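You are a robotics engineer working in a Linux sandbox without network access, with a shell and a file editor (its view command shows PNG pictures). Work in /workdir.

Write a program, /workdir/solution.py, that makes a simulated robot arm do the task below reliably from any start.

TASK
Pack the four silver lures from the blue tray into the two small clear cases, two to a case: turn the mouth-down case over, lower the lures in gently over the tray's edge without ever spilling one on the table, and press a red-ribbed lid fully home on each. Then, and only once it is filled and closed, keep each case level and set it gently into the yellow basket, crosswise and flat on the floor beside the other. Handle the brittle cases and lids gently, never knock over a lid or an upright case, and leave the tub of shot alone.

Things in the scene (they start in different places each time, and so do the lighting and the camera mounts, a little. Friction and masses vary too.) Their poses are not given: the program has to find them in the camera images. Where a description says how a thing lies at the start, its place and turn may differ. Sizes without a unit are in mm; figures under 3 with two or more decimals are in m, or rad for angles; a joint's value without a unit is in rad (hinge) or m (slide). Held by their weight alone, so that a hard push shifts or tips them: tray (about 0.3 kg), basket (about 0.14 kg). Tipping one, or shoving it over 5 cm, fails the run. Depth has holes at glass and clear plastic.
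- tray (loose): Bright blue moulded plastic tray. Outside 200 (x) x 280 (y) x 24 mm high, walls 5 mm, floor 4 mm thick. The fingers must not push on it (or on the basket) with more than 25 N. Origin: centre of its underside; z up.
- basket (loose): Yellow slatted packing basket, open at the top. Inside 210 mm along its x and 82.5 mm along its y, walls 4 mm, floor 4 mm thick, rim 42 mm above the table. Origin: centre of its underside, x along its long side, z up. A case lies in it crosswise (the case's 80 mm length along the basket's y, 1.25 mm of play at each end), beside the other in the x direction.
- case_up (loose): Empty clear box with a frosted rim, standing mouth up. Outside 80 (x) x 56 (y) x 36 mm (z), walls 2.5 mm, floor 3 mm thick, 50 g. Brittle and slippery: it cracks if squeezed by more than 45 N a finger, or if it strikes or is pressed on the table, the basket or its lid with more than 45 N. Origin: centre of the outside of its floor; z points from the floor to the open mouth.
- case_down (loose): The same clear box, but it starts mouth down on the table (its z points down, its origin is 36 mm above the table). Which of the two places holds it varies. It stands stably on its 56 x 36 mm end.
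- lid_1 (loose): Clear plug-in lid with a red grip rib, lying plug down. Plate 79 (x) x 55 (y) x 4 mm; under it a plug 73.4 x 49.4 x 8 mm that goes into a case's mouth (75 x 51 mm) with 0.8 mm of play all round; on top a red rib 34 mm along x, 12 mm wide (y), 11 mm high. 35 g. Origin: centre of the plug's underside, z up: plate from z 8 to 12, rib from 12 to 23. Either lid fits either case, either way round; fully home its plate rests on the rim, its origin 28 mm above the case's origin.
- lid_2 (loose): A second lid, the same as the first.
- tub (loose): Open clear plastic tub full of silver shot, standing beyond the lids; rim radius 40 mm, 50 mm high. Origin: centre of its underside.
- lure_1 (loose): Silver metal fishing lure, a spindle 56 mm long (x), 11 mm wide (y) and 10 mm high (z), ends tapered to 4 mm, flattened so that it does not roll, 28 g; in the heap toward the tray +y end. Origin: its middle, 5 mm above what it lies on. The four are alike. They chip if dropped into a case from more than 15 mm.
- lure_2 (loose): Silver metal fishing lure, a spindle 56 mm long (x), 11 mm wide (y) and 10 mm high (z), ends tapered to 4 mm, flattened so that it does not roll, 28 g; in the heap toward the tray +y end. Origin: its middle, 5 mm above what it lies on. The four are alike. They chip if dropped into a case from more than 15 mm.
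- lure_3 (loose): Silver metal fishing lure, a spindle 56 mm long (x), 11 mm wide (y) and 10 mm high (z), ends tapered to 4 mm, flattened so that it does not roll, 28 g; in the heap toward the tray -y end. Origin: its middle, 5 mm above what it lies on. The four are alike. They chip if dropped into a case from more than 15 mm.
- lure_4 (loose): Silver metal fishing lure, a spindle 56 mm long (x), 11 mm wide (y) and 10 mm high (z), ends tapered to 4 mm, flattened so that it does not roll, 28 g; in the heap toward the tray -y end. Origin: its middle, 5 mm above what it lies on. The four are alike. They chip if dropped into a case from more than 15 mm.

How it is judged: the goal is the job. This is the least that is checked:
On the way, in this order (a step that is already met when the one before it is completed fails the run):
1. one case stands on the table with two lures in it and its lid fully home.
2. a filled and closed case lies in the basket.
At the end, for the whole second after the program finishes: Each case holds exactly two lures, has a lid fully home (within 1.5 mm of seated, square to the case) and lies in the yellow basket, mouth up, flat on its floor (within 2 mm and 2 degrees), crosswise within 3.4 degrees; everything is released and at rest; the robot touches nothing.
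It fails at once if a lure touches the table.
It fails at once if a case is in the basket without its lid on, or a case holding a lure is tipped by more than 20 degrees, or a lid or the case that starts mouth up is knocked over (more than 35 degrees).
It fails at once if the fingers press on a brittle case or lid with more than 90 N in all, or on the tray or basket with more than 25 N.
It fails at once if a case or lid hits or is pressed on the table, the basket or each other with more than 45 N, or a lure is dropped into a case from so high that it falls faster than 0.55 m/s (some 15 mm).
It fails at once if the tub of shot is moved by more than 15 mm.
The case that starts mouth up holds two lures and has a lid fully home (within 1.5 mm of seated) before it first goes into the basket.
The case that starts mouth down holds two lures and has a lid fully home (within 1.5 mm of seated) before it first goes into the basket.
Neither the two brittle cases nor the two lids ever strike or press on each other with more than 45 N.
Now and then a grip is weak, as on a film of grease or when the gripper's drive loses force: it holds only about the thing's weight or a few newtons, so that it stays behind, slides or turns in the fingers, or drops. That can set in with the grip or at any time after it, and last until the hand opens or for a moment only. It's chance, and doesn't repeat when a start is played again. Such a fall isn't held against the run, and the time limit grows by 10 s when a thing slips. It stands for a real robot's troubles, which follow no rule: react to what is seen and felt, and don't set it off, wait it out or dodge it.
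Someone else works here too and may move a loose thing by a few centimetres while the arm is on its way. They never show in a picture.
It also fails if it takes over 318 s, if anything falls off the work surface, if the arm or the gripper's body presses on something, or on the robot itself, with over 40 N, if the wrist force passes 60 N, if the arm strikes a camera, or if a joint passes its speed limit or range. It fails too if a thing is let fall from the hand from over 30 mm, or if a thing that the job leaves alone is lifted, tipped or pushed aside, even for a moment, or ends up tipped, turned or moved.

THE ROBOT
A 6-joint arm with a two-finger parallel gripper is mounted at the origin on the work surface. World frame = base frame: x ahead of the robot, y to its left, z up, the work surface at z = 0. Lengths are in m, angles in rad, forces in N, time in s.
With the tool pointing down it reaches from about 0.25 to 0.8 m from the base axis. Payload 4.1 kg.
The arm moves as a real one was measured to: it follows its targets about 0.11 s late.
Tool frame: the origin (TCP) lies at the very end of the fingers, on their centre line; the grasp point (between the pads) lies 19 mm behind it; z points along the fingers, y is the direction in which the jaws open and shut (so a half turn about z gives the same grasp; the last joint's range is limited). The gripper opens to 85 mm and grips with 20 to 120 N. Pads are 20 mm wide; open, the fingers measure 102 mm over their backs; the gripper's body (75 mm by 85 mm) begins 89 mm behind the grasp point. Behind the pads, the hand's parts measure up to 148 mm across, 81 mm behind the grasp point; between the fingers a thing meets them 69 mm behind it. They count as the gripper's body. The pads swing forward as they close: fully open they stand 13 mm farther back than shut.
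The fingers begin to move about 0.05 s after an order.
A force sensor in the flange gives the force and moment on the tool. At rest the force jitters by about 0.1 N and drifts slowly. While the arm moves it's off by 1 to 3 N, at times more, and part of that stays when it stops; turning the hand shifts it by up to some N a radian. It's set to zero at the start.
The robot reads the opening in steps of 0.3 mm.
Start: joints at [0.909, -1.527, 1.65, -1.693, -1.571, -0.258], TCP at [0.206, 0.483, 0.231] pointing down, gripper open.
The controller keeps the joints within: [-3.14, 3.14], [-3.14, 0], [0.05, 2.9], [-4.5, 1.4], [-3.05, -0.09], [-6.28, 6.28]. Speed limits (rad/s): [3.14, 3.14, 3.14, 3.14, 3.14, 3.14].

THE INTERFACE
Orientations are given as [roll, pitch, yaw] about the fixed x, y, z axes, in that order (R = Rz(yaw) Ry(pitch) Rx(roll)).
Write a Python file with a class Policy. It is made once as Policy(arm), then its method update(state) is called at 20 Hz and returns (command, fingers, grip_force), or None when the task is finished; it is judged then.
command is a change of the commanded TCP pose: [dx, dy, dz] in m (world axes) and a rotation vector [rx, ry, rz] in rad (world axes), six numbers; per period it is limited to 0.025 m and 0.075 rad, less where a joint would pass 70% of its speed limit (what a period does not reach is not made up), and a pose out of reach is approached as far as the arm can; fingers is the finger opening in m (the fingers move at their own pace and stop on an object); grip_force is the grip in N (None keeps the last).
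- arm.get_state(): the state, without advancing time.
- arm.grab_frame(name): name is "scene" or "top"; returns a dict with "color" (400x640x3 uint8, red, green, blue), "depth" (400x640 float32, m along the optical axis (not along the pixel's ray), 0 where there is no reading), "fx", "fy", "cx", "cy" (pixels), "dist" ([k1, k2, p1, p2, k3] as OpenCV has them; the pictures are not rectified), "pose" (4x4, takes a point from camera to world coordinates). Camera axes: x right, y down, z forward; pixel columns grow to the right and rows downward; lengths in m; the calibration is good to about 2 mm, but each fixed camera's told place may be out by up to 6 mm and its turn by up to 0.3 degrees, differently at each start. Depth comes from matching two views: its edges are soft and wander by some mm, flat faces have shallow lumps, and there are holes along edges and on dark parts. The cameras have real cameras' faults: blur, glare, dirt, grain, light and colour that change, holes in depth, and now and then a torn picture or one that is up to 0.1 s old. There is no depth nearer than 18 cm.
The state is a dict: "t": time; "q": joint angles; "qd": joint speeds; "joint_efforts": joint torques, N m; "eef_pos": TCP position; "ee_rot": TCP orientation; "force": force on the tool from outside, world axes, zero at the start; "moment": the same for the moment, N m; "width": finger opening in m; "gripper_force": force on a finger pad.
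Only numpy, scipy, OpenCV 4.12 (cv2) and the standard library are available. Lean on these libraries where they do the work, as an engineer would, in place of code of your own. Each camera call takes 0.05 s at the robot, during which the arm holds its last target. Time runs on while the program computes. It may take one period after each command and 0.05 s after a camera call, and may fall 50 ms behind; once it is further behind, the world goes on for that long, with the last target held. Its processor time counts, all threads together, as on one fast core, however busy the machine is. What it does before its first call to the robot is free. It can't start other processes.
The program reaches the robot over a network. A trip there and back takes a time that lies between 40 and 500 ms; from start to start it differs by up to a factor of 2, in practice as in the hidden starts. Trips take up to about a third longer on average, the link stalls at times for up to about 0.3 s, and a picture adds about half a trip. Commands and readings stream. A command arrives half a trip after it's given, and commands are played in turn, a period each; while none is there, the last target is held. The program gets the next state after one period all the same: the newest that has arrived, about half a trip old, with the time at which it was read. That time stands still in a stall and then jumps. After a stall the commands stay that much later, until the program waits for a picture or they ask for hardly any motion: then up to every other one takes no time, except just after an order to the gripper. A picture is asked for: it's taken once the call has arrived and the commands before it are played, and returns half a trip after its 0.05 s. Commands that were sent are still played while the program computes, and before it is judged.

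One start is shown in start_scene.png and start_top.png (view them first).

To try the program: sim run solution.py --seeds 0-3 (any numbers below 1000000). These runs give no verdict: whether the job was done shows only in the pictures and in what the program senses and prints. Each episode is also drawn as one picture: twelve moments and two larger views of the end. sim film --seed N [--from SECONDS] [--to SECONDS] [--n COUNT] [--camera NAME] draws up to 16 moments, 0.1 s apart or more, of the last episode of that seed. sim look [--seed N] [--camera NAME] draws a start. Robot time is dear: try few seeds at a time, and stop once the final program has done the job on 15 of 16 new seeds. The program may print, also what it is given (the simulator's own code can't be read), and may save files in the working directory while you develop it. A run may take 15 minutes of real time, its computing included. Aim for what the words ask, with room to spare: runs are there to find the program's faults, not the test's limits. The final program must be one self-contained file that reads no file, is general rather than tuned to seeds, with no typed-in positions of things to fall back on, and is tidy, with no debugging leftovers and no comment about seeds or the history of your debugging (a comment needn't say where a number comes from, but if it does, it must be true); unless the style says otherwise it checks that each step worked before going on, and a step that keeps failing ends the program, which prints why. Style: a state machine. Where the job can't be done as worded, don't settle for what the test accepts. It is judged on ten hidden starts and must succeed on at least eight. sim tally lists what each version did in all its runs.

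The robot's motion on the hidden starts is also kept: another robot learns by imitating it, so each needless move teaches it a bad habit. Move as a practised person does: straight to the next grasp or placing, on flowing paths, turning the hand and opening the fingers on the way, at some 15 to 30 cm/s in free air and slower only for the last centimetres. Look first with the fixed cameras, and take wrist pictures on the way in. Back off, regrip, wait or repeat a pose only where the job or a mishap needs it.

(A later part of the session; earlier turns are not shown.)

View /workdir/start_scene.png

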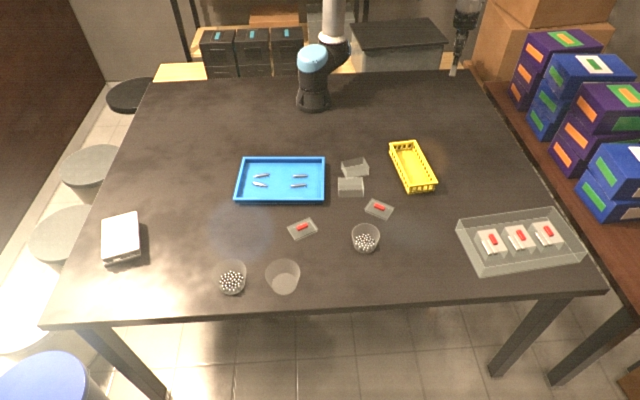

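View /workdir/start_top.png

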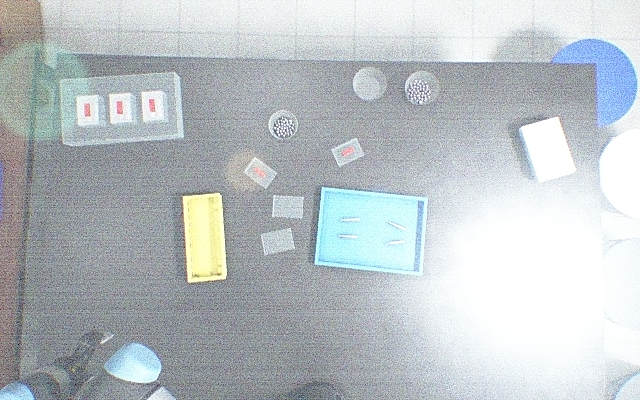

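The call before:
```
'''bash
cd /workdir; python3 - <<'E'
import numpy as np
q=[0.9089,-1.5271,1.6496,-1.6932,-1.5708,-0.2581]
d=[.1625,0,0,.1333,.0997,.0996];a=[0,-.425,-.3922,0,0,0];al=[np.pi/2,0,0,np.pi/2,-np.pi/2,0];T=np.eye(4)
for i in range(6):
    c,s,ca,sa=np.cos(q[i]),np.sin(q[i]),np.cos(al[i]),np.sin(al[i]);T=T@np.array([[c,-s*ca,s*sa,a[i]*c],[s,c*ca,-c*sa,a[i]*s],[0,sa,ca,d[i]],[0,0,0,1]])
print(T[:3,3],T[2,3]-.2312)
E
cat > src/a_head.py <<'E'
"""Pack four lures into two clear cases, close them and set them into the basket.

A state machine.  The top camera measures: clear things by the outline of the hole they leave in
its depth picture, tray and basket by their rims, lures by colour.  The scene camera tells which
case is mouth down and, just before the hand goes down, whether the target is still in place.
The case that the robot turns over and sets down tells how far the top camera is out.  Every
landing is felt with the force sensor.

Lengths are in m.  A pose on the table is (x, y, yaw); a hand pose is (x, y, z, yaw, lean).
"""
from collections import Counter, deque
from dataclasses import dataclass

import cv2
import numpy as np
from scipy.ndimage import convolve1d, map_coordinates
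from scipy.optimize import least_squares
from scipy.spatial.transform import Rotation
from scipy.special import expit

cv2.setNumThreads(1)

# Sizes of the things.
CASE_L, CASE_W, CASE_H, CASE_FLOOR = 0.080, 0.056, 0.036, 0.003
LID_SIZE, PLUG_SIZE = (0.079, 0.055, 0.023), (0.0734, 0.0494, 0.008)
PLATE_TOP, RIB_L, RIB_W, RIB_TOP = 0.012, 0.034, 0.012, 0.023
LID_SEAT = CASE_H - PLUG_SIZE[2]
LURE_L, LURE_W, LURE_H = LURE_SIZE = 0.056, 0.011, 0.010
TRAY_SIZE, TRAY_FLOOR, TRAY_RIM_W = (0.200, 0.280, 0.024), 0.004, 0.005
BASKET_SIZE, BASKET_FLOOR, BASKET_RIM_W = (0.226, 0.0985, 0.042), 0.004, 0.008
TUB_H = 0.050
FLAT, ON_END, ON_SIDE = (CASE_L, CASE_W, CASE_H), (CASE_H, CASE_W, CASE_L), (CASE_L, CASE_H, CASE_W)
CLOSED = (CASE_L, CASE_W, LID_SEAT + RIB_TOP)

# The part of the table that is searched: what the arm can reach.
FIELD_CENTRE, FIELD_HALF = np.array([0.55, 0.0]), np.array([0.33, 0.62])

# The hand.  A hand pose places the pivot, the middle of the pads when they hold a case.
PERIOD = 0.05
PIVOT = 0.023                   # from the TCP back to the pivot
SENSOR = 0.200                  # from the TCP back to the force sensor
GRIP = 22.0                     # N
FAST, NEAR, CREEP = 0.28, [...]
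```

        """Every sizeable hole as a thing as tall as the tub."""
        patch = Patch(self, FIELD_CENTRE, FIELD_HALF, 0.02, 0.002)
        mask = (patch.sample(self.holes * self.visible) > 0.5).astype(np.uint8)
        mask = cv2.morphologyEx(mask, cv2.MORPH_OPEN, np.ones((3, 3), np.uint8))
        blobs = []
        for contour in cv2.findContours(mask, cv2.RETR_EXTERNAL, cv2.CHAIN_APPROX_SIMPLE)[0]:
            if cv2.contourArea(contour) * patch.step ** 2 > 0.002:
                points = patch.origin + patch.step * contour[:, 0, ::-1]
                centre, (a, b), angle = cv2.minAreaRect(points.astype(np.float32))
                yaw = np.radians(angle) + (np.pi / 2 if b > a else 0)
                blobs.append(Thing(np.r_[centre, yaw], (max(a, b), min(a, b), TUB_H)))
        return blobs

    def hole_share(self, pose, size, z):
        """The share of a level rectangle that has no depth."""
        patch = Patch(self, pose, np.hypot(*size[:2]) / 2, z, 0.002)
        return float(patch.sample(self.holes)[within(patch.xy, pose, size)].mean())

    def search_outline(self, shape, guess, reach, yaws, others=(), pale=False):
        """Coarse pose of a clear shape near a guess, and its strength.

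        With pale, being lighter than the table counts too, as a hole does."""
        def template(offsets, yaw):
            corners = placed(shape, np.r_[guess[:2], yaw])
            scale = self.eye[2] / (self.eye[2] - corners[:, 2:])
            shadow = self.eye[:2] + (corners[:, :2] - self.eye[:2]) * scale - guess[:2]
            d = outline_distance(shadow, offsets)
            return contrast((d < 0) & (d > -0.012), (d > 0) & (d < 0.012))

        radius = 0.065 + 1.1 * shape[:, 2].max()
        patch = Patch(self, guess, reach + radius, 0.0, 0.003)
        evidence = patch.sample(self.holes)
        if pale:
            grey = patch.sample(self.colour).min(axis=2)
            evidence = np.maximum(evidence, np.clip((grey - np.median(grey)) / 100, -0.5, 1))
        evidence = evidence * patch.visible() * patch.clear_of(others, 0.006)
        return patch.peak(*patch.match(evidence, template, radius, yaws), guess, reach)

    def fit_outline(self, shape, pose):
        """Fine pose of a clear shape, and the share of pixels near its outline that disagree.

        Outlines can be ragged on the inside, so that depth there counts for less."""
        for softness, inner_weight in ((1.0, 1.0), (0.4, 0.5), (0.15, 0.5)):
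            pixels, _ = self.pixels_near(self.project(placed(shape, pose)), 1.6 + softness)
            if len(pixels) < 60:
                return pose, 1.0
            hole = self.holes[pixels[:, 1], pixels[:, 0]]
            weight = np.where(hole > 0, 1.0, inner_weight)

            def misfit(p):
                d = outline_distance(self.project(placed(shape, p)), pixels)
                return weight * (expit(-d / softness) - hole)

            pose = fit_pose(misfit, pose)
        inside = outline_distance(self.project(placed(shape, pose)), pixels) < 0
        return pose, float(np.mean(inside != hole))

    def fit_pale_case(self, pose):
        """Fine pose of an open case whose floor gives depth: by its paleness and the few holes
        along its walls, which must all lie inside its outline."""
        walls, floor = box(*FLAT), box(CASE_L, CASE_W, CASE_FLOOR)
        for softness in (0.6, 0.3):
            pixels, d = self.pixels_near(self.project(placed(walls, pose)), 3.0)
            green = self.colour[pixels[:, 1], pixels[:, 0], 1].astype(float)
            hole = self.holes[pixels[:, 1], pixels[:, 0]] > 0
            shading = np.c_[pixels - pixels.mean(axis=0), np.ones(len(pixels))]
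            noise = max(8.0, green[d > 1.5].std())

            def misfit(p):
                outer, inner = (outline_distance(self.project(placed(shape, p)), pixels)
                                for shape in (walls, floor))
                basis = np.c_[shading, expit(-outer / softness), expit(-inner / softness)]
                levels = np.linalg.solve(basis.T @ basis + np.diag([0, 0, 0, 1, 1]),
                                         basis.T @ green)
                return np.r_[(basis @ levels - green) / noise,
                             3 * expit(2 * outer[hole] / softness)]

            pose = fit_pose(misfit, pose)
        return pose

    def mouth_up_sign(self, pose):
        """Positive if a flat case looks mouth up from the side: its floor is its lightest part."""
        patch = Patch(self, pose, 0.1, 0.0, 0.002)
        pixels = np.dstack(patch.maps).reshape(-1, 2)
        low, high = (outline_distance(self.project(placed(box(CASE_L, CASE_W, z, z)[::2], pose)),
                                      pixels) for z in (0.0, CASE_H))
        green = patch.sample(self.colour[..., 1]).ravel().astype(float)
        base, top = green[(low < -1) & (high > 1)], green[(high < -1) & (low > 1)]
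        return float(np.median(base) - np.median(top))

    def raggedness(self, pose):
        """Pixels with depth just inside a flat case's outline: from above, a mouth-down case
        has none."""
        pixels, d = self.pixels_near(self.project(placed(box(*FLAT), pose)), 3.0)
        return int((self.holes[pixels[:, 1], pixels[:, 0]][d < -0.3] == 0).sum())

    def search_rib(self, guess, reach, z, others):
        """Pose and redness of a lid's rib near a guess."""
        def template(offsets, yaw):
            pose = np.array([0, 0, yaw])
            rib = within(offsets, pose, (RIB_L, RIB_W))
            return contrast(rib, within(offsets, pose, (RIB_L, RIB_W), 0.008) & ~rib)

        patch = Patch(self, guess, reach + 0.03, z, 0.002)
        colour = patch.sample(self.colour).astype(np.float32)
        red = np.maximum(colour[..., 0] - colour[..., 1:].max(axis=2), 0)
        red *= patch.visible() * patch.clear_of(others, -0.01)
        return patch.peak(*patch.match(red, template, 0.03, half_turn(24)), guess, reach)

    def lowest_point(self, shape, pivot, yaw):
        """How low a held clear shape reaches, given that it may have slid or turned in the hand.

        The shape is given about the pivot, as it should be held."""
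        pixels, _ = self.pixels_near(self.project(placed(shape, np.r_[pivot[:2], yaw])
                                                  + [0, 0, pivot[2]]), 16.0)
        hole = self.holes[pixels[:, 1], pixels[:, 0]]
        fits = []
        for turn in np.radians([0, -15, 15, -30, 30, -50, 50]):
            turned = placed(Rotation.from_euler("y", turn).apply(shape), np.r_[pivot[:2], yaw])
            for slide in np.arange(-0.012, 0.033, 0.004):
                corners = turned + [0, 0, pivot[2] - slide]
                d = outline_distance(self.project(corners), pixels)
                fits.append((contrast((d < 0) & (d > -4), (d > 0) & (d < 4)) @ hole
                             - 0.1 * abs(turn) - abs(slide), corners[:, 2].min()))
        return max(fits)[1]

    # Tray and basket: their rims.

    def search_rim(self, size, rim_width, centre, half, yaws, step):
        """Pose of a rectangular rim in the depth picture, and how high it stands out."""
        def template(offsets, yaw):
            d = (abs(offsets @ axes(yaw).T) - (np.array(size[:2]) - rim_width) / 2).max(axis=1)
            return contrast(np.exp(-(d / 0.006) ** 2), abs(abs(d) - 0.02) < 0.006)

        patch = Patch(self, centre, half, size[2], step)
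        heights = np.clip(np.nan_to_num(patch.heights()), -0.005, size[2]) * patch.visible()
        return patch.peak(*patch.match(heights, template, np.hypot(*size[:2]) / 2 + 0.03, yaws))

    def rim_edge(self, pose, reach, span):
        """Offset and slope of the edge of the basket's rim that should lie at reach ahead of a
        pose, from the drop in brightness along it, and the size of that drop."""
        along, out = np.linspace(-span, span, 50), np.arange(-0.007, 0.0071, 0.0005)
        points = placed(grid(reach + out, along, [BASKET_SIZE[2]]), pose)
        profiles = map_coordinates(self.colour[..., 1], self.project(points)[:, ::-1].T, float,
                                   order=1).reshape(len(out), -1)
        drop = -np.gradient(cv2.GaussianBlur(profiles, (0, 0), 2.0), axis=0)
        weight = np.maximum(drop - 0.5 * drop.max(axis=0), 0) + 1e-9
        edge = 1000 * out @ weight / weight.sum(axis=0)
        offset, slope = least_squares(lambda p: p[0] + p[1] * along - edge, [0, 0], x_scale=[1, 10],
                                      loss="soft_l1", f_scale=0.5).x / 1000
        return offset, slope, float(np.median(drop.max(axis=0)))

    def fit_basket(self, pose):
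        """Refine the basket's pose on the long side that faces away from the camera, where its
        rim stands against the table.  Its ends tell how much bloom widens it."""
        length, width, _ = BASKET_SIZE
        if local(self.eye[:2], pose)[1] > 0:
            pose = pose + [0, 0, np.pi]
        ends = [self.rim_edge(pose + [0, 0, turn], length / 2, 0.035)[0] for turn in (0, np.pi)]
        bloom = np.clip(np.mean(ends), 0, 0.0012)
        for _ in range(2):
            offset, slope, drop = self.rim_edge(pose + [0, 0, np.pi / 2], width / 2 + bloom, 0.1)
            if drop < 0.4:
                break
            pose = shifted(pose, 0, offset) - [0, 0, slope]
        return pose

    # Lures: slim spots that differ in colour from what they lie on.

    def lure_evidence(self, centre, half):
        patch = Patch(self, centre, half, TRAY_FLOOR + LURE_H / 2, 0.002)
        colour = cv2.GaussianBlur(patch.sample(self.colour), (0, 0), 0.8)
        change = colour.astype(np.float32) - cv2.medianBlur(colour, 21)
        tint = abs(change[..., 0] - change[..., 2])
        return patch, (tint + 0.3 * abs(change).max(axis=2)) * patch.visible()


def fit_pose(misfit, pose):
    """The pose near the given one with the least misfit."""
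    unit = np.array([0.001, 0.001, 0.02])
    return pose + unit * least_squares(lambda p: misfit(pose + unit * p), np.zeros(3),
                                       ftol=1e-3, max_nfev=8).x


def match_lures(patch, evidence, yaws):
    def template(offsets, yaw):
        a, b = abs(offsets @ axes(yaw).T).T
        d = np.hypot(a / (LURE_L / 2), b / (LURE_W / 2))
        return contrast(d < 1, (d > 1) & (np.hypot(a / 0.040, b / 0.017) < 1))

    return patch.match(evidence, template, 0.04, yaws)

E
cat > src/c_hand.py <<'E'

# ------------------------------------------------------------------------------------ motion

class Mishap(Exception):
    """A step did not go as it should."""


def upright(pose, tips):
    """The hand pose, pointing down, with the fingertips at a height over a pose on the table."""
    return np.array([pose[0], pose[1], tips + PIVOT, pose[2], 0.0])


def at_height(pose, z):
    return np.r_[pose[:2], z, pose[3:]]


def orientation(pose):
    return Rotation.from_euler("xyz", [np.pi, pose[4], pose[3]])


def tcp(pose):
    return pose[:3] + orientation(pose).apply([0, 0, PIVOT])


def hand_parts(pose, opening):
    """Point grids in the world that fill the body, the linkages and the pads."""
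    inner = opening / 2
    short = 0.013 * (opening / 0.085) ** 2.6
    boxes = [(0.0375, -0.0425, 0.0425, 0.108, 0.2)]
    for side in (-1, 1):
        boxes += [(0.010, side * inner, side * (inner + 0.0085), short, short + 0.042),
                  (0.016, side * inner, side * (inner + 0.031), short + 0.042, 0.108)]
    return [tcp(pose) + orientation(pose).apply(grid(np.linspace(-x, x, 3), np.linspace(y0, y1, 3),
                                                     -np.linspace(back0, back1, 4)))
            for x, y0, y1, back0, back1 in boxes]


class Hand:
    """Arm and gripper.  The motions are generators that yield one order a period."""

    def __init__(self, state):
        self.pose = np.r_[state["eef_pos"] + [0, 0, PIVOT], state["ee_rot"][2], 0.0]
        self.opening = 0.085
        self.least_width = 0.0      # below this the hand has lost what it held
        self.loads = deque(maxlen=6)
        self.sense(state)

    def sense(self, state):
        self.state = state
        self.loads.append(np.r_[state["force"], state["moment"]])

    def height(self):
        """The measured height of the pivot."""
        return self.state["eef_pos"][2] + PIVOT * np.cos(self.pose[4])

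    def facing(self, pose):
        """The same table pose, headed so that the hand has least to turn."""
        return np.r_[pose[:2], nearest_yaw(pose[2], self.pose[3])]

    def step(self, pose):
        turn = (orientation(pose) * orientation(self.pose).inv()).as_rotvec()
        order = np.r_[tcp(pose) - tcp(self.pose), turn]
        self.pose = pose
        yield order, self.opening, GRIP
        if self.state["width"] < self.least_width:
            self.least_width = 0.0
            raise Mishap("it slipped from the fingers")

    def wait(self, periods):
        for _ in range(periods):
            yield from self.step(self.pose)

    def move(self, *legs, opening=None):
        """Follow (pose, speed) legs as one smooth path; the fingers change after the first."""
        poses, times = [self.pose], [0.0]
        for pose, speed in legs:
            change = pose - poses[-1]
            times.append(times[-1] + max(np.linalg.norm(change[:3]) / speed,
                                         np.linalg.norm(change[3:]) / TURN_RATE, 1e-3))
            poses.append(pose)
        clock = np.arange(-2 * PERIOD, times[-1] + 4 * PERIOD, PERIOD)
        window = np.hanning(9)[1:-1]
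        path = convolve1d([np.interp(clock, times, track) for track in np.transpose(poses)],
                          window / window.sum(), mode="nearest").T
        free = self.state["force"]
        for now, pose in zip(clock, path):
            if opening is not None and now >= times[1]:
                self.opening = opening
            yield from self.step(pose)
            if np.linalg.norm(self.state["force"] - free) > BUMP:
                yield from self.step(self.pose + [0, 0, 0.01, 0, 0])
                raise Mishap("the hand bumped into something")

    def land(self, lowest):
        """Creep down until something is felt.  Returns where it pressed, along and across the
        hand from its centre line, or None if the pivot got down to lowest untouched."""
        free = np.median(self.loads, axis=0)
        while self.loads[-1][2] - free[2] < TOUCH:
            if self.height() < lowest + 0.0002:
                return None
            z = max(self.pose[2] - CREEP * PERIOD, self.height() - CREEP_LEAD, lowest)
            yield from self.step(at_height(self.pose, min(z, self.pose[2])))
        yield from self.step(at_height(self.pose, self.height()))
        yield from self.wait(3)
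        load = max(self.loads, key=lambda load: load[2]) - free
        arm = load[:2] * (SENSOR + 0.012) + np.array([load[4], -load[3]])
        return axes(self.pose[3]) @ (-arm / load[2])

    def start_closing(self):
        yield from self.wait(2)
        self.opening = 0.0
        yield from self.wait(1)

    def finish_closing(self, width, give):
        """Wait for the grip and check that it is on a thing of this width.  From then on the
        fingers may close by give at most."""
        for _ in range(30):
            before = self.state
            yield from self.wait(1)
            still = self.state["t"] > before["t"] and self.state["width"] == before["width"]
            if still and (self.state["gripper_force"] > 1 or self.state["width"] < 0.002):
                break
        if abs(self.state["width"] - width) > 0.004:
            raise Mishap("the fingers did not close on it")
        self.least_width = self.state["width"] - give

    def start_opening(self, opening):
        self.least_width, self.opening = 0.0, opening
        yield from self.wait(1)

    def finish_opening(self):
        for _ in range(30):
            if self.state["width"] > self.opening - 0.002 and self.state["gripper_force"] < 1:
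                return
            yield from self.wait(1)

E
cat > src/d_world.py <<'E'

# ------------------------------------------------------------------------------------- world

class World:
    """What is known about the things on the table, and how it is kept up to date."""

    def __init__(self, arm, hand):
        self.arm, self.hand = arm, hand
        self.shift = {"top": np.zeros(2), "scene": np.zeros(2)}
        self.calibrated = False
        self.cases, self.lids, self.lures, self.others = [], [], [], []
        self.tray = self.basket = self.held = None
        self.brightness = None      # plan of the table in the first top picture
        self.lure_bias = self.basket_bias = np.zeros(2)     # scene less top camera

    def look(self, camera, hide=()):
        parts = hand_parts(self.hand.pose, self.hand.state["width"]) + list(hide)
        return View(self.arm.grab_frame(camera), self.shift[camera], parts)

    def things(self, but=None):
        every = self.cases + self.lids + self.others + [self.tray, self.basket]
        return [thing for thing in every if thing not in (but, self.held)]

    def clearance(self, points, but=None):
        return min(thing.gap(points) for thing in self.things(but))

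    def tallest_between(self, a, b, but=None):
        """The height of the tallest thing near the line from a to b."""
        line = np.linspace(np.r_[a[:2], 0], np.r_[b[:2], 0], 20)
        return max([thing.z + thing.size[2] for thing in self.things(but)
                    if thing.gap(line) < 0.065], default=0.0)

    def correct(self, error):
        """Move both cameras, and all that was seen with them, by the top camera's error."""
        for camera in self.shift:
            self.shift[camera] = self.shift[camera] + error
        for thing in self.things() + self.lures:
            thing.pose = thing.pose + np.r_[error, 0]

    # The first look.

    def survey(self):
        top = self.look("top")
        self.find_clear_things(top)
        (tray, tray_height), (basket, basket_height) = (
            top.search_rim(size, rim, FIELD_CENTRE, FIELD_HALF, half_turn(30), 0.007)
            for size, rim in ((TRAY_SIZE, TRAY_RIM_W), (BASKET_SIZE, BASKET_RIM_W)))
        if len(self.cases) != 2 or len(self.lids) != 2 or min(tray_height, basket_height) < 0.006:
            raise Mishap("two cases, two lids, the tray and the basket were not all found")
        self.tray, self.basket = Thing(tray, TRAY_SIZE), Thing(basket, BASKET_SIZE)
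        self.measure_basket(top)
        self.brightness = Patch(top, FIELD_CENTRE, FIELD_HALF, 0.0, 0.02)

        scene = self.look("scene")
        offset = np.median([scene.search_outline(thing.shape(), thing.pose, 0.028,
                                                 thing.pose[2:])[0] - thing.pose
                            for thing in self.cases + self.lids], axis=0)[:2]
        self.shift["scene"] = self.shift["scene"] - offset
        scene.eye[:2] -= offset
        max(self.cases, key=lambda case: self.mouth_up_sign(case, top, scene)).mouth_up = True
        self.find_lures(4, top, scene)
        if len(self.lures) < 4:
            raise Mishap("four lures were not found in the tray")
        self.lure_bias = np.median([self.lure_from_side(scene, lure.pose, 0.016)[0] - lure.pose
                                    for lure in self.lures], axis=0)[:2]
        self.basket_bias = (self.basket_from_side(scene) - self.basket.pose)[:2]
        self.correct(0.3 * offset)      # the truth most likely lies between the two cameras

    def find_clear_things(self, top):
        self.cases, self.lids, self.others = [], [], []
        for blob in top.hole_blobs():
            ribbed = top.hole_share(blob.pose, (RIB_L, RIB_W), RIB_TOP) < 0.6
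            thing = Lid(blob.pose, LID_SIZE) if ribbed else Case(blob.pose, FLAT)
            misfit = 1.0
            if np.allclose(blob.size[:2], thing.size[:2], atol=0.02):
                thing.pose, misfit = top.fit_outline(thing.shape(), blob.pose)
            if misfit > 0.2:
                self.others.append(blob)
            else:
                (self.lids if ribbed else self.cases).append(thing)

    @staticmethod
    def mouth_up_sign(case, top, scene):
        """Positive if a flat case is mouth up.  The top view decides where glare blinds the
        scene camera."""
        pose, _ = scene.search_outline(case.shape(), case.pose, 0.012, case.pose[2:])
        return scene.mouth_up_sign(pose) + 4 * min(top.raggedness(case.pose), 8) - 10

    # Measuring from above.

    def refresh(self, top, things):
        """Measure those of the things that are in sight."""
        for thing in things:
            if thing is not self.held and top.shows(thing):
                self.measure(top, thing, 0.05, [thing.pose[2]])

    def measure(self, top, thing, reach, yaws):
        """Find a thing again near its place.  Returns whether it was found."""
        if thing is self.basket:
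            return self.measure_basket(top)
        if thing is self.tray:
            return self.measure_tray(top)
        is_open = isinstance(thing, Case) and thing.size == FLAT
        others = [other for other in self.things(thing) if other is not self.basket or not thing.z]
        pose, strength = top.search_outline(thing.shape(), thing.pose, reach, yaws, others, is_open)
        if is_open and top.hole_share(pose, (0.06, 0.04), 0.0) < 0.3:
            pose, found = top.fit_pale_case(pose), strength > 0.15
        else:
            pose, misfit = top.fit_outline(thing.shape(), pose)
            found = misfit < 0.17
        thing.measured = found
        if found:
            thing.pose = np.r_[pose[:2], nearest_yaw(pose[2], thing.pose[2])]
        return found

    def measure_basket(self, top):
        old = self.basket.pose
        pose, height = top.search_rim(BASKET_SIZE, BASKET_RIM_W, old, 0.18,
                                      old[2] + np.array([-0.06, 0, 0.06]), 0.003)
        self.basket.measured = height > 0.01
        if self.basket.measured:
            pose = top.fit_basket(pose)
            self.basket.pose = np.r_[pose[:2], nearest_yaw(pose[2], old[2])]
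            for case in self.cases:
                if case.slot:
                    case.pose = self.slot_pose(case.slot)
        return self.basket.measured

    def measure_tray(self, top):
        pose, height = top.search_rim(TRAY_SIZE, TRAY_RIM_W, self.tray.pose, 0.23,
                                      self.tray.pose[2] + np.array([-0.06, 0, 0.06]), 0.005)
        if height > 0.006:
            self.tray.pose = pose
        return height > 0.006

    def slot_pose(self, slot):
        return shifted(self.basket.pose, slot * SLOT, 0) + [0, 0, np.pi / 2]

    def find_lures(self, count, top, scene, near=None):
        """List the lures in the tray, up to count; near a place, also those on the table."""
        centre, half = self.tray.pose, 0.18
        if near is not None:
            centre, half = (centre + near) / 2, 0.18 + abs(centre - near)[:2] / 2
        patch, evidence = top.lure_evidence(centre, half)
        evidence += 0.3 * scene.lure_evidence(centre[:2] + self.lure_bias, half)[1]
        allowed = within(patch.xy, self.tray.pose, TRAY_SIZE, -0.02 if near is None else -0.011)
        if near is not None:
            allowed |= patch.clear_of(self.things(), 0.008)
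        response, yaw = match_lures(patch, evidence * allowed, half_turn(18))
        response *= allowed
        self.lures = []
        for _ in range(count):
            pose, strength = patch.peak(response, yaw)
            if strength < 12:
                break
            in_tray = within(pose[:2], self.tray.pose, TRAY_SIZE)
            self.lures.append(Thing(pose, LURE_SIZE, TRAY_FLOOR if in_tray else 0.0))
            response[within(patch.xy, pose, (0.09, 0.028))] = 0

    def find_fallen_case(self, top, case):
        """Find an empty case that may have toppled, and how it lies."""
        for size in (FLAT, ON_END, ON_SIDE)[::-1]:
            trial = Case(case.pose, size)
            pose, _ = top.search_outline(trial.shape(), case.pose, 0.1, half_turn(18),
                                         self.things(case))
            pose, misfit = top.fit_outline(trial.shape(), pose)
            if misfit < 0.1:
                case.pose, case.size, case.measured = pose, size, True
                return True
        case.size = FLAT
        return self.measure(top, case, 0.1, half_turn(18))

    def find_fallen_lid(self, top, lid):
        """Find a lid by its rib.  Returns the case that it lies on, if any."""
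        others = [thing for thing in self.things(lid) if thing.size != FLAT]
        pose, redness = top.search_rib(lid.pose, 0.12, RIB_TOP, others)
        if redness < 10:
            raise Mishap("the lid was not found rib up")
        for case in self.cases:
            if case.size == FLAT and within(pose[:2], case.pose, FLAT, 0.005):
                lid.pose = top.search_rib(pose, 0.02, CASE_H + RIB_TOP, others)[0]
                return case
        lid.pose, lid.z = pose, 0.0
        if not self.measure(top, lid, 0.01, pose[2:]):
            raise Mishap("the lid does not lie flat on the table")
        return None

    # Checking from the side, which the hand does not hide.

    @staticmethod
    def lure_from_side(scene, pose, reach):
        patch, evidence = scene.lure_evidence(pose, reach + 0.045)
        return patch.peak(*match_lures(patch, evidence, pose[2:]), pose, reach)

    def basket_from_side(self, scene):
        pose = self.basket.pose
        return scene.search_rim(BASKET_SIZE, BASKET_RIM_W, pose, 0.18, pose[2:], 0.003)[0]

    def in_place(self, scene, thing):
        if thing is self.basket:
            return distance(self.basket_from_side(scene)[:2] - self.basket_bias, thing.pose) < MOVED
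        if thing in self.lures:
            expected = thing.pose + np.r_[self.lure_bias, 0]
            pose, strength = self.lure_from_side(scene, expected, 0.026)
            return distance(pose, expected) < MOVED and strength > 12
        pose, strength = scene.search_outline(thing.shape(), thing.pose, 0.035, thing.pose[2:])
        return distance(pose, thing.pose) < MOVED and strength > 0.3

E
cat > src/e_policy.py <<'E'

# ----------------------------------------------------------------------------- state machine

class Policy:
    """Each state is a generator method that yields orders and returns the next state."""

    def __init__(self, arm):
        self.arm = arm
        self.hand = self.world = self.machine = None
        self.case = self.lid = self.lure = None     # what is being worked on
        self.target = None          # what the hand is going for, or last held
        self.picked_at = None       # the hand pose at which the held thing was gripped
        self.just_seen = None       # a target that needs no check from the side
        self.spot = None            # where the mouth-down case is turned over
        self.laid = None            # where the robot knows it has set that case down
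        self.nudge = np.zeros(2)    # what feeling has added to the seen place of a lid's seat
        self.mishaps = Counter()

    def update(self, state):
        if self.machine is None:
            self.hand = Hand(state)
            self.world = World(self.arm, self.hand)
            self.machine = self.run()
        self.hand.sense(state)
        return next(self.machine, None)

    def run(self):
        state = self.survey
        while state is not None:
            try:
                state = yield from state()
            except Mishap as mishap:
                name = state.__name__
                print(f"{self.hand.state['t']:.1f} s, {name}: {mishap}")
                self.mishaps[name] += 1
                if self.mishaps[name] >= MAX_TRIES:
                    print(f"Giving up: {name} keeps failing.")
                    return
                state = self.survey if state == self.survey else self.recover

    # Shared moves.

    def travel(self, goal, hang=0.0, opening=None):
        """Up, across and to a stop over a goal, clear of all things by what hangs below the
        fingertips."""
        hand = self.hand
        z = self.world.tallest_between(hand.pose, goal) + hang + 0.02 + PIVOT
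        rise = at_height(hand.pose, max(z, hand.pose[2]))
        goal = at_height(goal, max(z, goal[2]))
        first = min(rise[2], hand.pose[2] + 0.012)
        if self.world.held is None:
            yield from hand.move((rise, 0.2), (goal, FAST), opening=opening)
        else:
            yield from hand.move((at_height(rise, first), NEAR), (rise, 0.2), (goal, FAST))

    def check_in_place(self, thing, scene=None, hide=()):
        """Whether the target is where it was seen; it is taken to be so just after a look."""
        self.target, just_seen, self.just_seen = thing, self.just_seen, None
        if thing is just_seen or self.world.in_place(scene or self.world.look("scene", hide), thing):
            return True
        print(f"{self.hand.state['t']:.1f} s: the target seems to have been moved")
        return False

    def grip(self, thing, width, give, watch=()):
        """Close on a thing, and meanwhile measure others from above."""
        self.target, self.picked_at = thing, self.hand.pose
        thing.measured = False
        yield from self.hand.start_closing()
        if watch:
            self.world.refresh(self.world.look("top"), watch)
        yield from self.hand.finish_closing(width, give)
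        self.world.held = thing

    def release(self, opening, watch=()):
        yield from self.hand.start_opening(opening)
        if watch:
            self.world.refresh(self.world.look("top"), watch)
        self.world.held = None
        yield from self.hand.finish_opening()

    def slip_allowance(self, scene, shape):
        """How much lower than it should a held case hangs, less what the camera may be out by."""
        pivot = self.hand.pose
        lowest = scene.lowest_point(shape, pivot, pivot[3])
        return max(0.0, pivot[2] + shape[:, 2].min() - lowest - 0.002)

    # Looking and choosing.

    def survey(self):
        self.world.survey()
        yield from self.hand.wait(1)
        return self.choose

    def choose(self):
        """Turn, fill, then close and pack one case after the other.  The case farther from the
        tray comes first, so that no lure is carried over a full one."""
        yield from ()
        world = self.world
        cases = sorted((case for case in world.cases if not case.slot),
                       key=lambda case: -distance(case.pose, world.tray.pose))
        if not cases:
            return self.finish
        for wanted, state in (
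                (lambda case: case.size == ON_END, self.lay_case),
                (lambda case: not case.mouth_up, self.stand_case),
                (lambda case: self.laid is None and not world.calibrated, self.square_case),
                (lambda case: case.lures < 2, self.pick_lure),
                (lambda case: case.size == CLOSED, self.pick_case),
                (lambda case: True, self.pick_lid)):
            for self.case in filter(wanted, cases):
                return state

    def step_aside(self):
        """Swing the arm to where it does not hide the target from the top camera."""
        x, y = self.target.pose[:2]
        radius, bearing = np.clip(np.hypot(x, y), 0.4, 0.55), np.arctan2(y, x) - 0.5
        aside = np.r_[radius * axes(bearing)[0], self.hand.pose[3]]
        yield from self.travel(upright(aside, 0.09), 0.03)
        yield from self.hand.wait(2)
        return self.world.look("top")

    def look_again(self):
        """Measure a target that has been moved, or has not been seen since it was touched."""
        world, thing = self.world, self.target
        before = thing.pose
        top = yield from self.step_aside()
        if thing in world.lures:
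            world.measure_tray(top)
            world.find_lures(len(world.lures), top, world.look("scene"),
                             None if all(lure.z for lure in world.lures) else before)
            thing = min(world.lures, key=lambda lure: distance(lure.pose, before), default=thing)
        elif not world.measure(top, thing, 0.07, before[2] + np.array([-0.2, 0, 0.2])):
            raise Mishap("the target was not found")
        self.just_seen = thing
        if world.held is None:
            return self.choose
        return {self.lure: self.place_lure, self.lid: self.fit_lid,
                self.case: self.pack_case}[world.held]

    # Turning the mouth-down case over: two quarter turns, standing it on end in between.

    def plan_turn(self, case):
        """The grip with the most room, and a free spot towards the tray for the turn."""
        world = self.world
        pose = self.hand.facing(case.pose)
        grips = [np.r_[pose[:2], case.size[2] - EDGE_GRIP, pose[2], side * LEAN] for side in (1, -1)]
        grip = max(grips, key=lambda grip: min(0.02, world.clearance(
            np.vstack(hand_parts(grip, case.size[1] + 0.029)), case)))
        side = np.sign(grip[4])

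        plan = world.brightness
        xy = plan.xy.reshape(-1, 2)
        glare = cv2.blur(plan.sample(plan.view.colour[..., 1]), (5, 5)).ravel() / 255
        cost = (np.linalg.norm(xy - pose[:2], axis=1) + 2 * np.maximum(glare - 0.7, 0)
                + 1.2 * np.linalg.norm(xy - world.tray.pose[:2], axis=1))
        reachable = abs(np.linalg.norm(xy, axis=1) - 0.52) < 0.11
        origin = np.zeros(3)
        points = np.vstack([box(CASE_L + 0.05, CASE_W + 0.04, 0.0, n=7),
                            *hand_parts(upright(origin, CASE_TIPS), 0.085)]
                           + [part for sign in (1, -1) for part in hand_parts(
                               np.r_[0, 0, CASE_L / 2 - 0.01, 0, sign * (np.pi / 2 - LEAN)], 0.085)])
        for index in np.argsort(cost + 10 * ~reachable)[:reachable.sum()]:
            # Crosswise to the arm, but askew to the pixel rows, which makes for a finer fit.
            bearing = np.arctan2(xy[index, 1], xy[index, 0])
            yaw = np.pi / 2 + np.copysign(np.clip(abs(bearing), 0.2, 0.4), bearing)
            spot = np.r_[xy[index], nearest_yaw(yaw, pose[2])]
            if world.clearance(placed(points, spot), case) > 0.012:
                return grip, spot, side
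        raise Mishap("there is no free spot to turn the case over")

    def roll_case(self, goal, shape, doubt):
        """Carry the held case through a quarter turn to a goal and land it.  The shape is the
        case about the pivot as it should arrive, give or take doubt in height."""
        hand, world = self.hand, self.world
        z = 0.062 + world.tallest_between(hand.pose, goal)
        yield from hand.move((at_height(hand.pose, z), 0.15), (at_height(goal, z), 0.22),
                             (at_height(goal, 0.066), 0.15))
        yield from hand.wait(2)
        doubt += self.slip_allowance(world.look("scene"), shape)
        yield from hand.move((at_height(goal, min(goal[2] + doubt, hand.pose[2])), NEAR))
        yield from hand.land(max(goal[2] - 0.014, 0.0235))
        height = hand.height()
        yield from self.release(0.078)
        return height

    def stand_case(self):
        hand, case = self.hand, self.case
        grip, self.spot, side = self.plan_turn(case)
        self.laid = None
        yield from self.travel(at_height(grip, case.size[2] + 0.05),
                               opening=min(0.085, case.size[1] + 0.029))
        if not self.check_in_place(case):
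            return self.look_again
        yield from hand.move((grip, NEAR))
        yield from self.grip(case, case.size[1], 0.004)

        off_centre = side * (case.size[2] / 2 - EDGE_GRIP)
        shape = box(case.size[2], case.size[1], CASE_L / 2, -CASE_L / 2) + [off_centre, 0, 0]
        stand = shifted(self.spot, -2 * off_centre, 0)
        yield from self.roll_case(np.r_[stand[:2], CASE_L / 2, stand[2], grip[4] - side * np.pi / 2],
                                  shape, 0.011)
        case.pose = shifted(stand, off_centre, 0)
        case.mouth = side * axes(stand[2])[0]
        if case.size == ON_SIDE:
            raise Mishap("the case lay on its side, so its mouth has to be found")
        case.size = ON_END
        return self.lay_case

    def lay_case(self):
        hand, world, case = self.hand, self.world, self.case
        pose = hand.facing(case.pose)
        side = np.copysign(1, case.mouth @ axes(pose[2])[0])
        off_centre = CASE_H / 2 - EDGE_GRIP
        grip = np.r_[shifted(pose, side * off_centre, 0)[:2], CASE_L / 2, pose[2],
                     side * (np.pi / 2 - LEAN)]
        if distance(hand.pose, pose) < 0.02:    # swing back over the case, between open fingers
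            yield from hand.move((np.r_[pose[:2], 0.058, pose[2], 0], NEAR), (grip, NEAR))
        else:
            yield from self.travel(at_height(grip, CASE_L + 0.04), opening=0.085)
            yield from hand.move((grip, NEAR))
        yield from self.grip(case, CASE_W, 0.004)

        spot = hand.facing(self.spot)
        rest = CASE_H - EDGE_GRIP
        height = yield from self.roll_case(np.r_[spot[:2], rest, spot[2], -side * LEAN],
                                           box(CASE_L, CASE_W, EDGE_GRIP, -rest), 0.008)
        case.pose, case.size, case.mouth_up = spot, FLAT, True
        if abs(height - rest) > 0.004:
            raise Mishap("the case did not land flat")
        self.laid = (case, spot, np.eye(2))
        return self.choose

    def square_case(self):
        """Centre a case between the fingers, as a mark for the camera, when a mishap has spoilt
        the one that the turn gives."""
        hand, case = self.hand, self.case
        pose = hand.facing(case.pose)
        yield from self.travel(upright(pose, CASE_H + 0.02), opening=0.085)
        yield from hand.move((upright(pose, CASE_TIPS), NEAR))
        yield from self.grip(case, CASE_W, 0.004)
        yield from self.release(0.07)
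        across = axes(pose[2])[1]
        self.laid = (case, pose, np.outer(across, across))
        return self.choose

    def calibrate(self, top, scene):
        """Check the turned case, and compare where it is seen with where it was set down."""
        world = self.world
        (case, pose, known), self.laid = self.laid, None
        self.target = case
        if not world.measure(top, case, 0.03, pose[2:]):
            raise Mishap("the turned case is not where it was set down")
        if world.mouth_up_sign(case, top, scene) < 0:
            raise Mishap("the turned case is not mouth up")
        error = known @ (pose - case.pose)[:2]
        if np.linalg.norm(error) > 0.013:
            raise Mishap("the turned case has been moved")
        world.correct(error)
        world.calibrated = True

    # Filling.

    def pick_lure(self):
        hand, world = self.hand, self.world
        if not world.lures:
            raise Mishap("no lure is left to pick")
        lure = self.lure = self.target = (
            self.just_seen if self.just_seen in world.lures
            else max(world.lures, key=lambda lure: distance(lure.pose, self.case.pose))
            if self.laid else min(world.lures, key=lambda lure: distance(lure.pose, hand.pose)))
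        yield from self.travel(upright(hand.facing(lure.pose), 0.05), opening=0.027)
        if self.laid:
            self.calibrate(world.look("top"), world.look("scene"))
        if not self.check_in_place(lure):
            return self.look_again
        grip = upright(hand.facing(lure.pose), lure.z + LURE_TIPS)
        if within(lure.pose[:2], world.tray.pose, TRAY_SIZE, -0.04):
            yield from hand.move((at_height(grip, grip[2] + 0.02), 0.15), (grip, 0.07))
        else:                       # a fallen lure may lie against something
            yield from hand.move((at_height(grip, grip[2] + 0.035), NEAR))
            yield from hand.land(grip[2])
        watch = [case for case in world.cases if case is self.case or not case.measured]
        if len(world.lures) == 1:
            watch = world.cases + world.lids + [world.basket]
        yield from self.grip(lure, LURE_W, 0.006, watch)
        world.lures.remove(lure)
        return self.place_lure

    def place_lure(self):
        """Go in near the centre line, then sideways, so that the fingers clear the first lure."""
        hand, case = self.hand, self.case
        side = 1 if case.lures else -1
        entry, place = (hand.facing(shifted(case.pose, 0, side * offset))
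                        for offset in (LURE_SIDE / 2, LURE_SIDE))
        yield from self.travel(upright(entry, 0.0), 0.014)
        if not self.check_in_place(case):
            return self.look_again
        case.measured = False
        floor = CASE_FLOOR + LURE_TIPS
        yield from hand.move((upright(entry, CASE_H - 0.006), NEAR),
                             (upright(place, floor + (0.010 if case.lures else 0.006)), 0.06))
        yield from hand.land(floor + 0.001 + PIVOT)
        yield from self.release(hand.state["width"] + 0.004)
        case.lures += 1
        yield from hand.move((upright(place, floor + 0.012), NEAR), (upright(entry, CASE_H), 0.15))
        return self.choose

    # Closing.

    def pick_lid(self):
        hand, world, case = self.hand, self.world, self.case
        lid = self.lid = min(world.lids, key=lambda lid: distance(lid.pose, case.pose))
        if not case.measured and not lid.z:
            self.target = case
            return self.look_again
        pose = hand.facing(lid.pose)
        yield from self.travel(upright(pose, lid.z + RIB_TOP + 0.02), opening=0.03)
        if not lid.z and not self.check_in_place(lid):
            return self.look_again
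        grip = upright(pose, lid.z + LID_TIPS)
        yield from hand.move((at_height(grip, grip[2] + 0.012), NEAR), (grip, 0.05))
        yield from self.grip(lid, RIB_W, 0.004, [thing for thing in world.cases if not thing.slot])
        return self.fit_lid

    def insert(self, place, nudge, rim, bottom, half, stride):
        """Lower what is held through an opening that barely takes it.  If it lands on the rim,
        lift it and edge away from the side that touches.  rim and bottom are pivot heights."""
        hand = self.hand
        for _ in range(8):
            touch = yield from hand.land(rim - 0.002)
            if touch is None:
                break
            if hand.height() > rim + 0.002 and bottom > rim - 0.01:
                return False
            away = -np.sign(touch) * (abs(touch) / half > 0.6 * max(abs(touch) / half))
            nudge += (stride * away) @ axes(hand.pose[3])
            rim, lifted = max(rim, hand.height()), hand.pose + [0, 0, 0.0015, 0, 0]
            yield from hand.move((lifted, 0.02), (np.r_[place[:2] + nudge, lifted[2:]], 0.02))
            yield from hand.wait(3)
        else:
            return False
        return True

    def fit_lid(self):
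        hand, world, case, lid = self.hand, self.world, self.case, self.lid
        place = hand.facing(case.pose)
        aim = place + np.r_[self.nudge, 0]
        yield from self.travel(upright(aim, CASE_H + LID_TIPS + 0.025), LID_TIPS)
        held = placed(box(0.085, 0.06, hand.pose[2], hand.pose[2] - PIVOT - LID_TIPS), aim)
        if not self.check_in_place(case, hide=[held]):
            return self.look_again
        self.target = lid
        rim, seat = (z + LID_TIPS + PIVOT for z in (CASE_H, LID_SEAT))
        yield from hand.move((at_height(hand.pose, rim + 0.007), NEAR))
        if (yield from self.insert(place, self.nudge, rim, seat, np.array(PLUG_SIZE[:2]) / 2,
                                   np.array([0.0009, 0.0009]))):
            yield from hand.land(seat - 0.0006)
        lid.pose = np.r_[hand.pose[:2], hand.pose[3]]
        if abs(hand.height() - seat) > 0.0008:
            yield from self.release(0.02)
            return self.press_lid
        self.mark_closed()
        yield from self.release(0.072)
        return self.pick_case

    def mark_closed(self):
        self.world.lids.remove(self.lid)
        self.case.size = CLOSED
        self.case.pose = self.case.pose + np.r_[self.nudge, 0]
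        self.nudge = np.zeros(2)

    def feel_rib(self, pose, highest):
        """Press on a lid's rib with the closed fingertips and return its height."""
        hand = self.hand
        pose = hand.facing(pose)
        yield from self.travel(upright(pose, highest + 0.005), opening=0.0)
        yield from hand.move((upright(pose, highest), NEAR))
        yield from hand.wait(4)
        yield from hand.land(CLOSED[2] - 0.003 + PIVOT)
        return hand.height() - PIVOT

    def press_lid(self):
        """Press on a lid that may not be home; if it is not, it is fitted anew."""
        lid = self.target = self.lid
        lid.z = (yield from self.feel_rib(lid.pose, CASE_H + RIB_TOP + 0.005)) - RIB_TOP
        if abs(lid.z - LID_SEAT) < 0.0008:
            self.mark_closed()
            return self.pick_case
        self.mishaps["press_lid"] += 1
        if lid.z < LID_SEAT or self.mishaps["press_lid"] >= MAX_TRIES:
            raise Mishap("the lid will not go home")
        lid.z += 0.002
        return self.pick_lid

    # Packing.

    def pick_case(self):
        hand, world, case = self.hand, self.world, self.case
        pose = hand.facing(case.pose)
        if distance(hand.pose, pose) > 0.005 or hand.opening < 0.07:
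            yield from self.travel(upright(pose, case.z + CLOSED[2] + 0.01), opening=0.072)
            yield from hand.finish_opening()
            if not case.z and not self.check_in_place(case):
                return self.look_again
        yield from hand.move((upright(pose, case.z + CASE_TIPS), NEAR))
        yield from self.grip(case, CASE_W, 0.0008, [world.basket])
        return self.pack_case

    def free_slot(self):
        taken = sum(case.slot for case in self.world.cases)
        return -taken or min((-1, 1), key=lambda slot: distance(self.world.slot_pose(slot),
                                                                self.case.pose))

    def pack_case(self):
        hand, world, case = self.hand, self.world, self.case
        slot = self.free_slot()
        place = hand.facing(world.slot_pose(slot))
        yield from self.travel(upright(place, 0.0), CASE_TIPS + 0.005)
        yield from hand.wait(2)
        scene = world.look("scene")
        if not self.check_in_place(world.basket, scene):
            return self.look_again
        self.target = case
        hang = CASE_TIPS + PIVOT
        doubt = 0.006 + self.slip_allowance(scene, box(CASE_L, CASE_W, 0.04 - hang, -hang))
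        rim, floor = BASKET_SIZE[2] + hang, BASKET_FLOOR + hang
        yield from hand.move((at_height(hand.pose, min(rim + doubt, hand.pose[2])), NEAR))
        if not (yield from self.insert(place, np.zeros(2), rim, floor, np.array([0.04, 1.0]),
                                       np.array([0.0015, 0.0]))):
            raise Mishap("the case will not go into the basket")
        yield from hand.move((at_height(hand.pose, floor + doubt), 0.05))
        yield from hand.land(floor - 0.001)
        flat = abs(hand.height() - floor) < 0.0012
        case.pose, case.z = np.r_[hand.pose[:2], hand.pose[3]], BASKET_FLOOR
        yield from self.release(CASE_W + 0.009,
                                [thing for thing in world.cases + world.lids if not thing.z])
        if not flat:
            return self.press_case
        case.slot = slot
        return self.choose

    def press_case(self):
        """Press on a case in the basket that may not lie flat; if it does not, it is packed anew."""
        case = self.target = self.case
        case.z = (yield from self.feel_rib(case.pose, BASKET_SIZE[2] + CLOSED[2])) - CLOSED[2]
        if abs(case.z - BASKET_FLOOR) < 0.0012:
            case.slot = self.free_slot()
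            return self.choose
        self.mishaps["press_case"] += 1
        if self.mishaps["press_case"] >= MAX_TRIES:
            raise Mishap("the case will not lie flat in the basket")
        return self.pick_case

    def finish(self):
        yield from self.hand.move((at_height(self.hand.pose, 0.13), 0.15))
        yield from self.hand.wait(4)
        print("Done: both cases are filled, closed and in the basket.")

    # Mishaps.

    def recover(self):
        """Put back what is still held, step aside and find out what became of the target."""
        hand, world = self.hand, self.world
        thing = self.target = world.held or self.target
        hand.least_width = 0.0
        if world.held is not None:
            thing.pose = np.r_[hand.state["eef_pos"][:2], hand.pose[3]]
            yield from hand.wait(8)
            if hand.state["width"] > 0.003:
                back = self.picked_at
                yield from self.travel(at_height(back, back[2] + 0.035), 0.03)
                yield from hand.move((at_height(back, back[2] + 0.035), NEAR))
                yield from hand.land(back[2])
                thing.pose = np.r_[back[:2], back[3]]
        if hand.opening == 0.0 and hand.state["width"] > 0.003:
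            yield from self.release(min(0.085, hand.state["width"] + 0.014))
        world.held = None
        top = yield from self.step_aside()
        if isinstance(thing, Case):
            return self.recover_case(top, thing)
        if isinstance(thing, Lid):
            return self.recover_lid(top, thing)
        return self.recover_lure(top, thing)

    def recover_lure(self, top, lure):
        world = self.world
        world.refresh(top, world.things()[:4] + [world.basket])
        missing = 4 - sum(case.lures for case in world.cases)
        if missing:
            world.find_lures(missing, top, world.look("scene"), lure.pose)
        if len(world.lures) < missing:
            case = min(world.cases, key=lambda case: distance(case.pose, lure.pose))
            if distance(case.pose, lure.pose) > 0.06 or case.lures == 2:
                raise Mishap("a lure is lost")
            case.lures += 1
        return self.choose

    def recover_lid(self, top, lid):
        case = self.world.find_fallen_lid(top, lid)
        if case is None:
            return self.choose
        self.case, self.lid = case, lid
        return self.press_lid

    def recover_case(self, top, case):
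        world = self.world
        if case.size == CLOSED:
            in_basket = within(case.pose[:2], world.basket.pose, BASKET_SIZE)
            case.z = BASKET_FLOOR if in_basket else 0.0
            if not world.measure(top, case, 0.1, half_turn(18)):
                raise Mishap("the closed case was not found")
            if in_basket:
                return self.press_case
            case.size, self.lid = FLAT, Lid(case.pose, LID_SIZE)
            world.lids.append(self.lid)
            return self.press_lid
        if case.lures:
            found = world.measure(top, case, 0.1, half_turn(18))
        else:
            found = world.find_fallen_case(top, case)
            case.mouth_up = (case.size == FLAT
                             and world.mouth_up_sign(case, top, world.look("scene")) > 0)
        if not found:
            raise Mishap("the case was not found")
        return self.choose
E
cat > src/z_dev.py <<'E'

import pickle as _pk, os as _os, time as _time, traceback as _tb
_P=Policy
class _Arm:
    def __init__(s,arm,o): s.a=arm; s.o=o
    def grab_frame(s,n):
        f=s.a.grab_frame(n); o=s.o
        g=dict(f); g.update(name=n,t=o.hand.state['t'],hp=o.hand.pose,w=o.hand.state['width'],shift=o.world.shift[n],tag=o.tag)
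        _pk.dump(g,o.ff); o.ff.flush(); return f
def _wrap(cls,name,fmt):
    old=getattr(cls,name)
    def new(s,*a,**k):
        r=old(s,*a,**k); fmt(s,a,r); return r
    setattr(cls,name,new)
_S=np.array([1e3,1e3,57.3]); np.set_printoptions(precision=1,suppress=True,linewidth=200)
_log=[None]
def _p(*a): print(*a,file=_log[0],flush=True)
_wrap(World,'correct',lambda s,a,r:_p('  correct',a[0]*1e3))
_wrap(World,'measure',lambda s,a,r:_p('  measure',type(a[1]).__name__,a[1].pose*_S,r))
_wrap(World,'in_place',lambda s,a,r:r or _p('  NOT in place',a[1].pose*_S))
_wrap(World,'find_lures',lambda s,a,r:_p('  lures',*[l.pose*_S for l in s.lures]))
_wrap(_P,'slip_allowance',lambda s,a,r:_p('  slip %.1f'%(r*1e3)))
_land=Hand.land
def _l(s,lowest):
    r=yield from _land(s,lowest); _p('  land t %.1f tips %.2f'%(s.state['t'],(s.height()-PIVOT)*1e3),'xy',s.pose[:2]*1e3,'touch',None if r is None else r*1e3,'F %.1f w %.1f'%(max(l[2] for l in s.loads),s.state['width']*1e3)); return r
Hand.land=_l
for _n in 'survey look_again stand_case lay_case square_case pick_lure place_lure pick_lid fit_lid press_lid pick_case pack_case press_case finish recover'.split():
    def _mk(n):
        old=getattr(_P,n)
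        def new(s):
            s.tag=n; _p('%.1f %s'%(s.hand.state['t'],n))
            try: return (yield from old(s))
            except Mishap as m: _p('  MISHAP %.1f'%s.hand.state['t'],m); raise
        new.__name__=n; setattr(_P,n,new)
    _mk(_n)
class Policy(_P):
    def __init__(s,arm):
        d='/workdir/runs/%d_%d'%(_time.time(),_os.getpid()); _os.makedirs(d); s.tag=''
        s.ff=open(d+'/frames.pkl','wb'); s.sf=open(d+'/states.pkl','wb'); _log[0]=open(d+'/log.txt','w'); print(d)
        super().__init__(_Arm(arm,s))
    def update(s,st):
        try: r=super().update(st)
        except Exception: _p(_tb.format_exc()); raise
        _pk.dump((s.tag,st,s.hand.pose,s.hand.opening),s.sf); s.sf.flush(); return r
E
cat > mk.sh <<'E'
cat src/a_head.py src/b_geom.py src/c_hand.py src/d_world.py src/e_policy.py > solution.py; cat solution.py src/z_dev.py > dev.py
E
sh mk.sh; cat > t5.py <<'E'
import pickle,glob,time
from solution import *
np.set_printoptions(linewidth=250,precision=1,suppress=True); S=np.array([1e3,1e3,57.3])
class A:
    def grab_frame(s,n): return s.fr[n!='top']
for i,p in enumerate(sorted(glob.glob('data/c*.pkl'))):
    a=A(); a.fr=pickle.load(open(p,'rb')); P=Policy(a); t=time.time()
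    st=dict(t=0,eef_pos=np.array([.206,.483,.231]),ee_rot=np.array([np.pi,0,1.167]),force=np.zeros(3),moment=np.zeros(3),width=.085,gripper_force=0)
    P.update(st); t1=time.time(); w=P.world; c=[c for c in w.cases if not c.mouth_up][0]; g,sp,sd=P.plan_turn(c); t2=time.time()
    top=w.look('top'); sc=w.look('scene')
    print(i,'%.2f %.2f'%(t1-t,t2-t1),c.pose*S,'spot',sp*S,sd,'clr %.0f'%(1e3*w.clearance(np.vstack(hand_parts(g,.085)),c)),[(round(sc.mouth_up_sign(c.pose)),top.raggedness(c.pose)) for c in w.cases],w.lure_bias*1e3,w.basket_bias*1e3,w.basket.pose*S,all(w.in_place(sc,t) for t in w.cases+w.lids+w.lures+[w.basket]))
E
OMP_NUM_THREADS=1 python3 t5.py
```

```text
[-0.20677609 -0.48227101  0.43956029] 0.20836029149907767
0 0.42 0.01 [540.7 263.6  86.6] spot [ 530.  -100.    78.5] 1.0 clr 31 [(-53, 2), (50, 22)] [1. 0.] [ 9. -6.] [415.7 388.5  -1.4] True
1 0.37 0.02 [445.6  49.7  76.6] spot [450.  -20.   78.5] 1.0 clr 59 [(36, 18), (-60, 0)] [ 0. -1.] [6. 0.] [555.  341.8   2.8] True
2 0.38 0.02 [480.1  29.1  99.3] spot [490.  -60.   78.5] 1.0 clr 63 [(79, 15), (-90, 0)] [0. 2.] [ 3. -6.] [551.3 460.4 173.9] True
3 0.40 0.03 [535.1  51.3 118.4] spot [ 510.  -100.    78.5] -1.0 clr 36 [(-63, 0), (70, 20)] [0. 4.] [ 9. -6.] [417.9 383.3 175.4] True
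4 0.39 0.04 [594.7 140.5  61.7] spot [590.  100.  101.5] -1.0 clr 19 [(-72, 0), (0, 24)] [10. -6.] [3. 0.] [571.5 269.6 175.2] True
5 0.35 0.02 [452.8 -62.9 103.2] spot [430.  -80.   78.5] -1.0 clr 14 [(-80, 0), (80, 12)] [ 0. -1.] [ 6. -3.] [447.3 417.9 173.5] True
6 0.38 0.01 [518.8 101.1 115.6] spot [510.  -20.   78.5] 1.0 clr 20 [(37, 6), (-36, 1)] [-2.  1.] [6. 0.] [547.9 464.2  -2.6] True
7 0.38 0.08 [527.7 121.4  98.8] spot [ 430.  -120.    74.4] 1.0 clr 20 [(-47, 0), (54, 28)] [0. 0.] [9. 0.] [514.8 294.1   4.6] True
8 0.34 0.02 [519.9  27.5  77.4] spot [490.  -60.   78.5] -1.0 clr 25 [(-89, 0), (84, 19)] [6. 4.] [ 9. -6.] [500.7 325.7  -1.9] False
9 0.37 0.02 [438.3  79.   91.7] spot [510.   60.  101.5] 1.0 clr 62 [(62, 20), (-83, 0)] [-1.  2.] [ 3. -3.] [585.1 382.9   5.5] True
10 0.35 0.01 [592.8  78.6 105.7] spot [590.  -20.   78.5] 1.0 clr 38 [(-68, 1), (60, 17)] [ 0. -0.] [ 6. -6.] [547.6 330.5   4.6] True
0.0 s, survey: four lures were not found in the tray
0.0 s, survey: four lures were not found in the tray
0.0 s, survey: four lures were not found in the tray
0.0 s, survey: four lures were not found in the tray
0.0 s, survey: four lures were not found in the tray
Giving up: survey keeps failing.
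11 1.71 0.01 [442.7 277.5 130.9] spot [490.  180.  110.2] 1.0 clr 26 [(45, 23), (-62, 0)] [0. 0.] [0. 0.] [504.2 425.3 175.2] False
12 0.42 0.04 [371.  269.8  91.8] spot [570.   40.  101.5] 1.0 clr 54 [(52, 17), (-58, 1)] [-2.  0.] [ 6. -6.] [447.4 440.9 174.6] True
13 0.35 0.02 [442.3 212.6  89.7] spot [ 510.  -100.    78.5] 1.0 clr 69 [(73, 19), (-91, 1)] [-3.  2.] [12. -6.] [495.5 441.8 173. ] True
```

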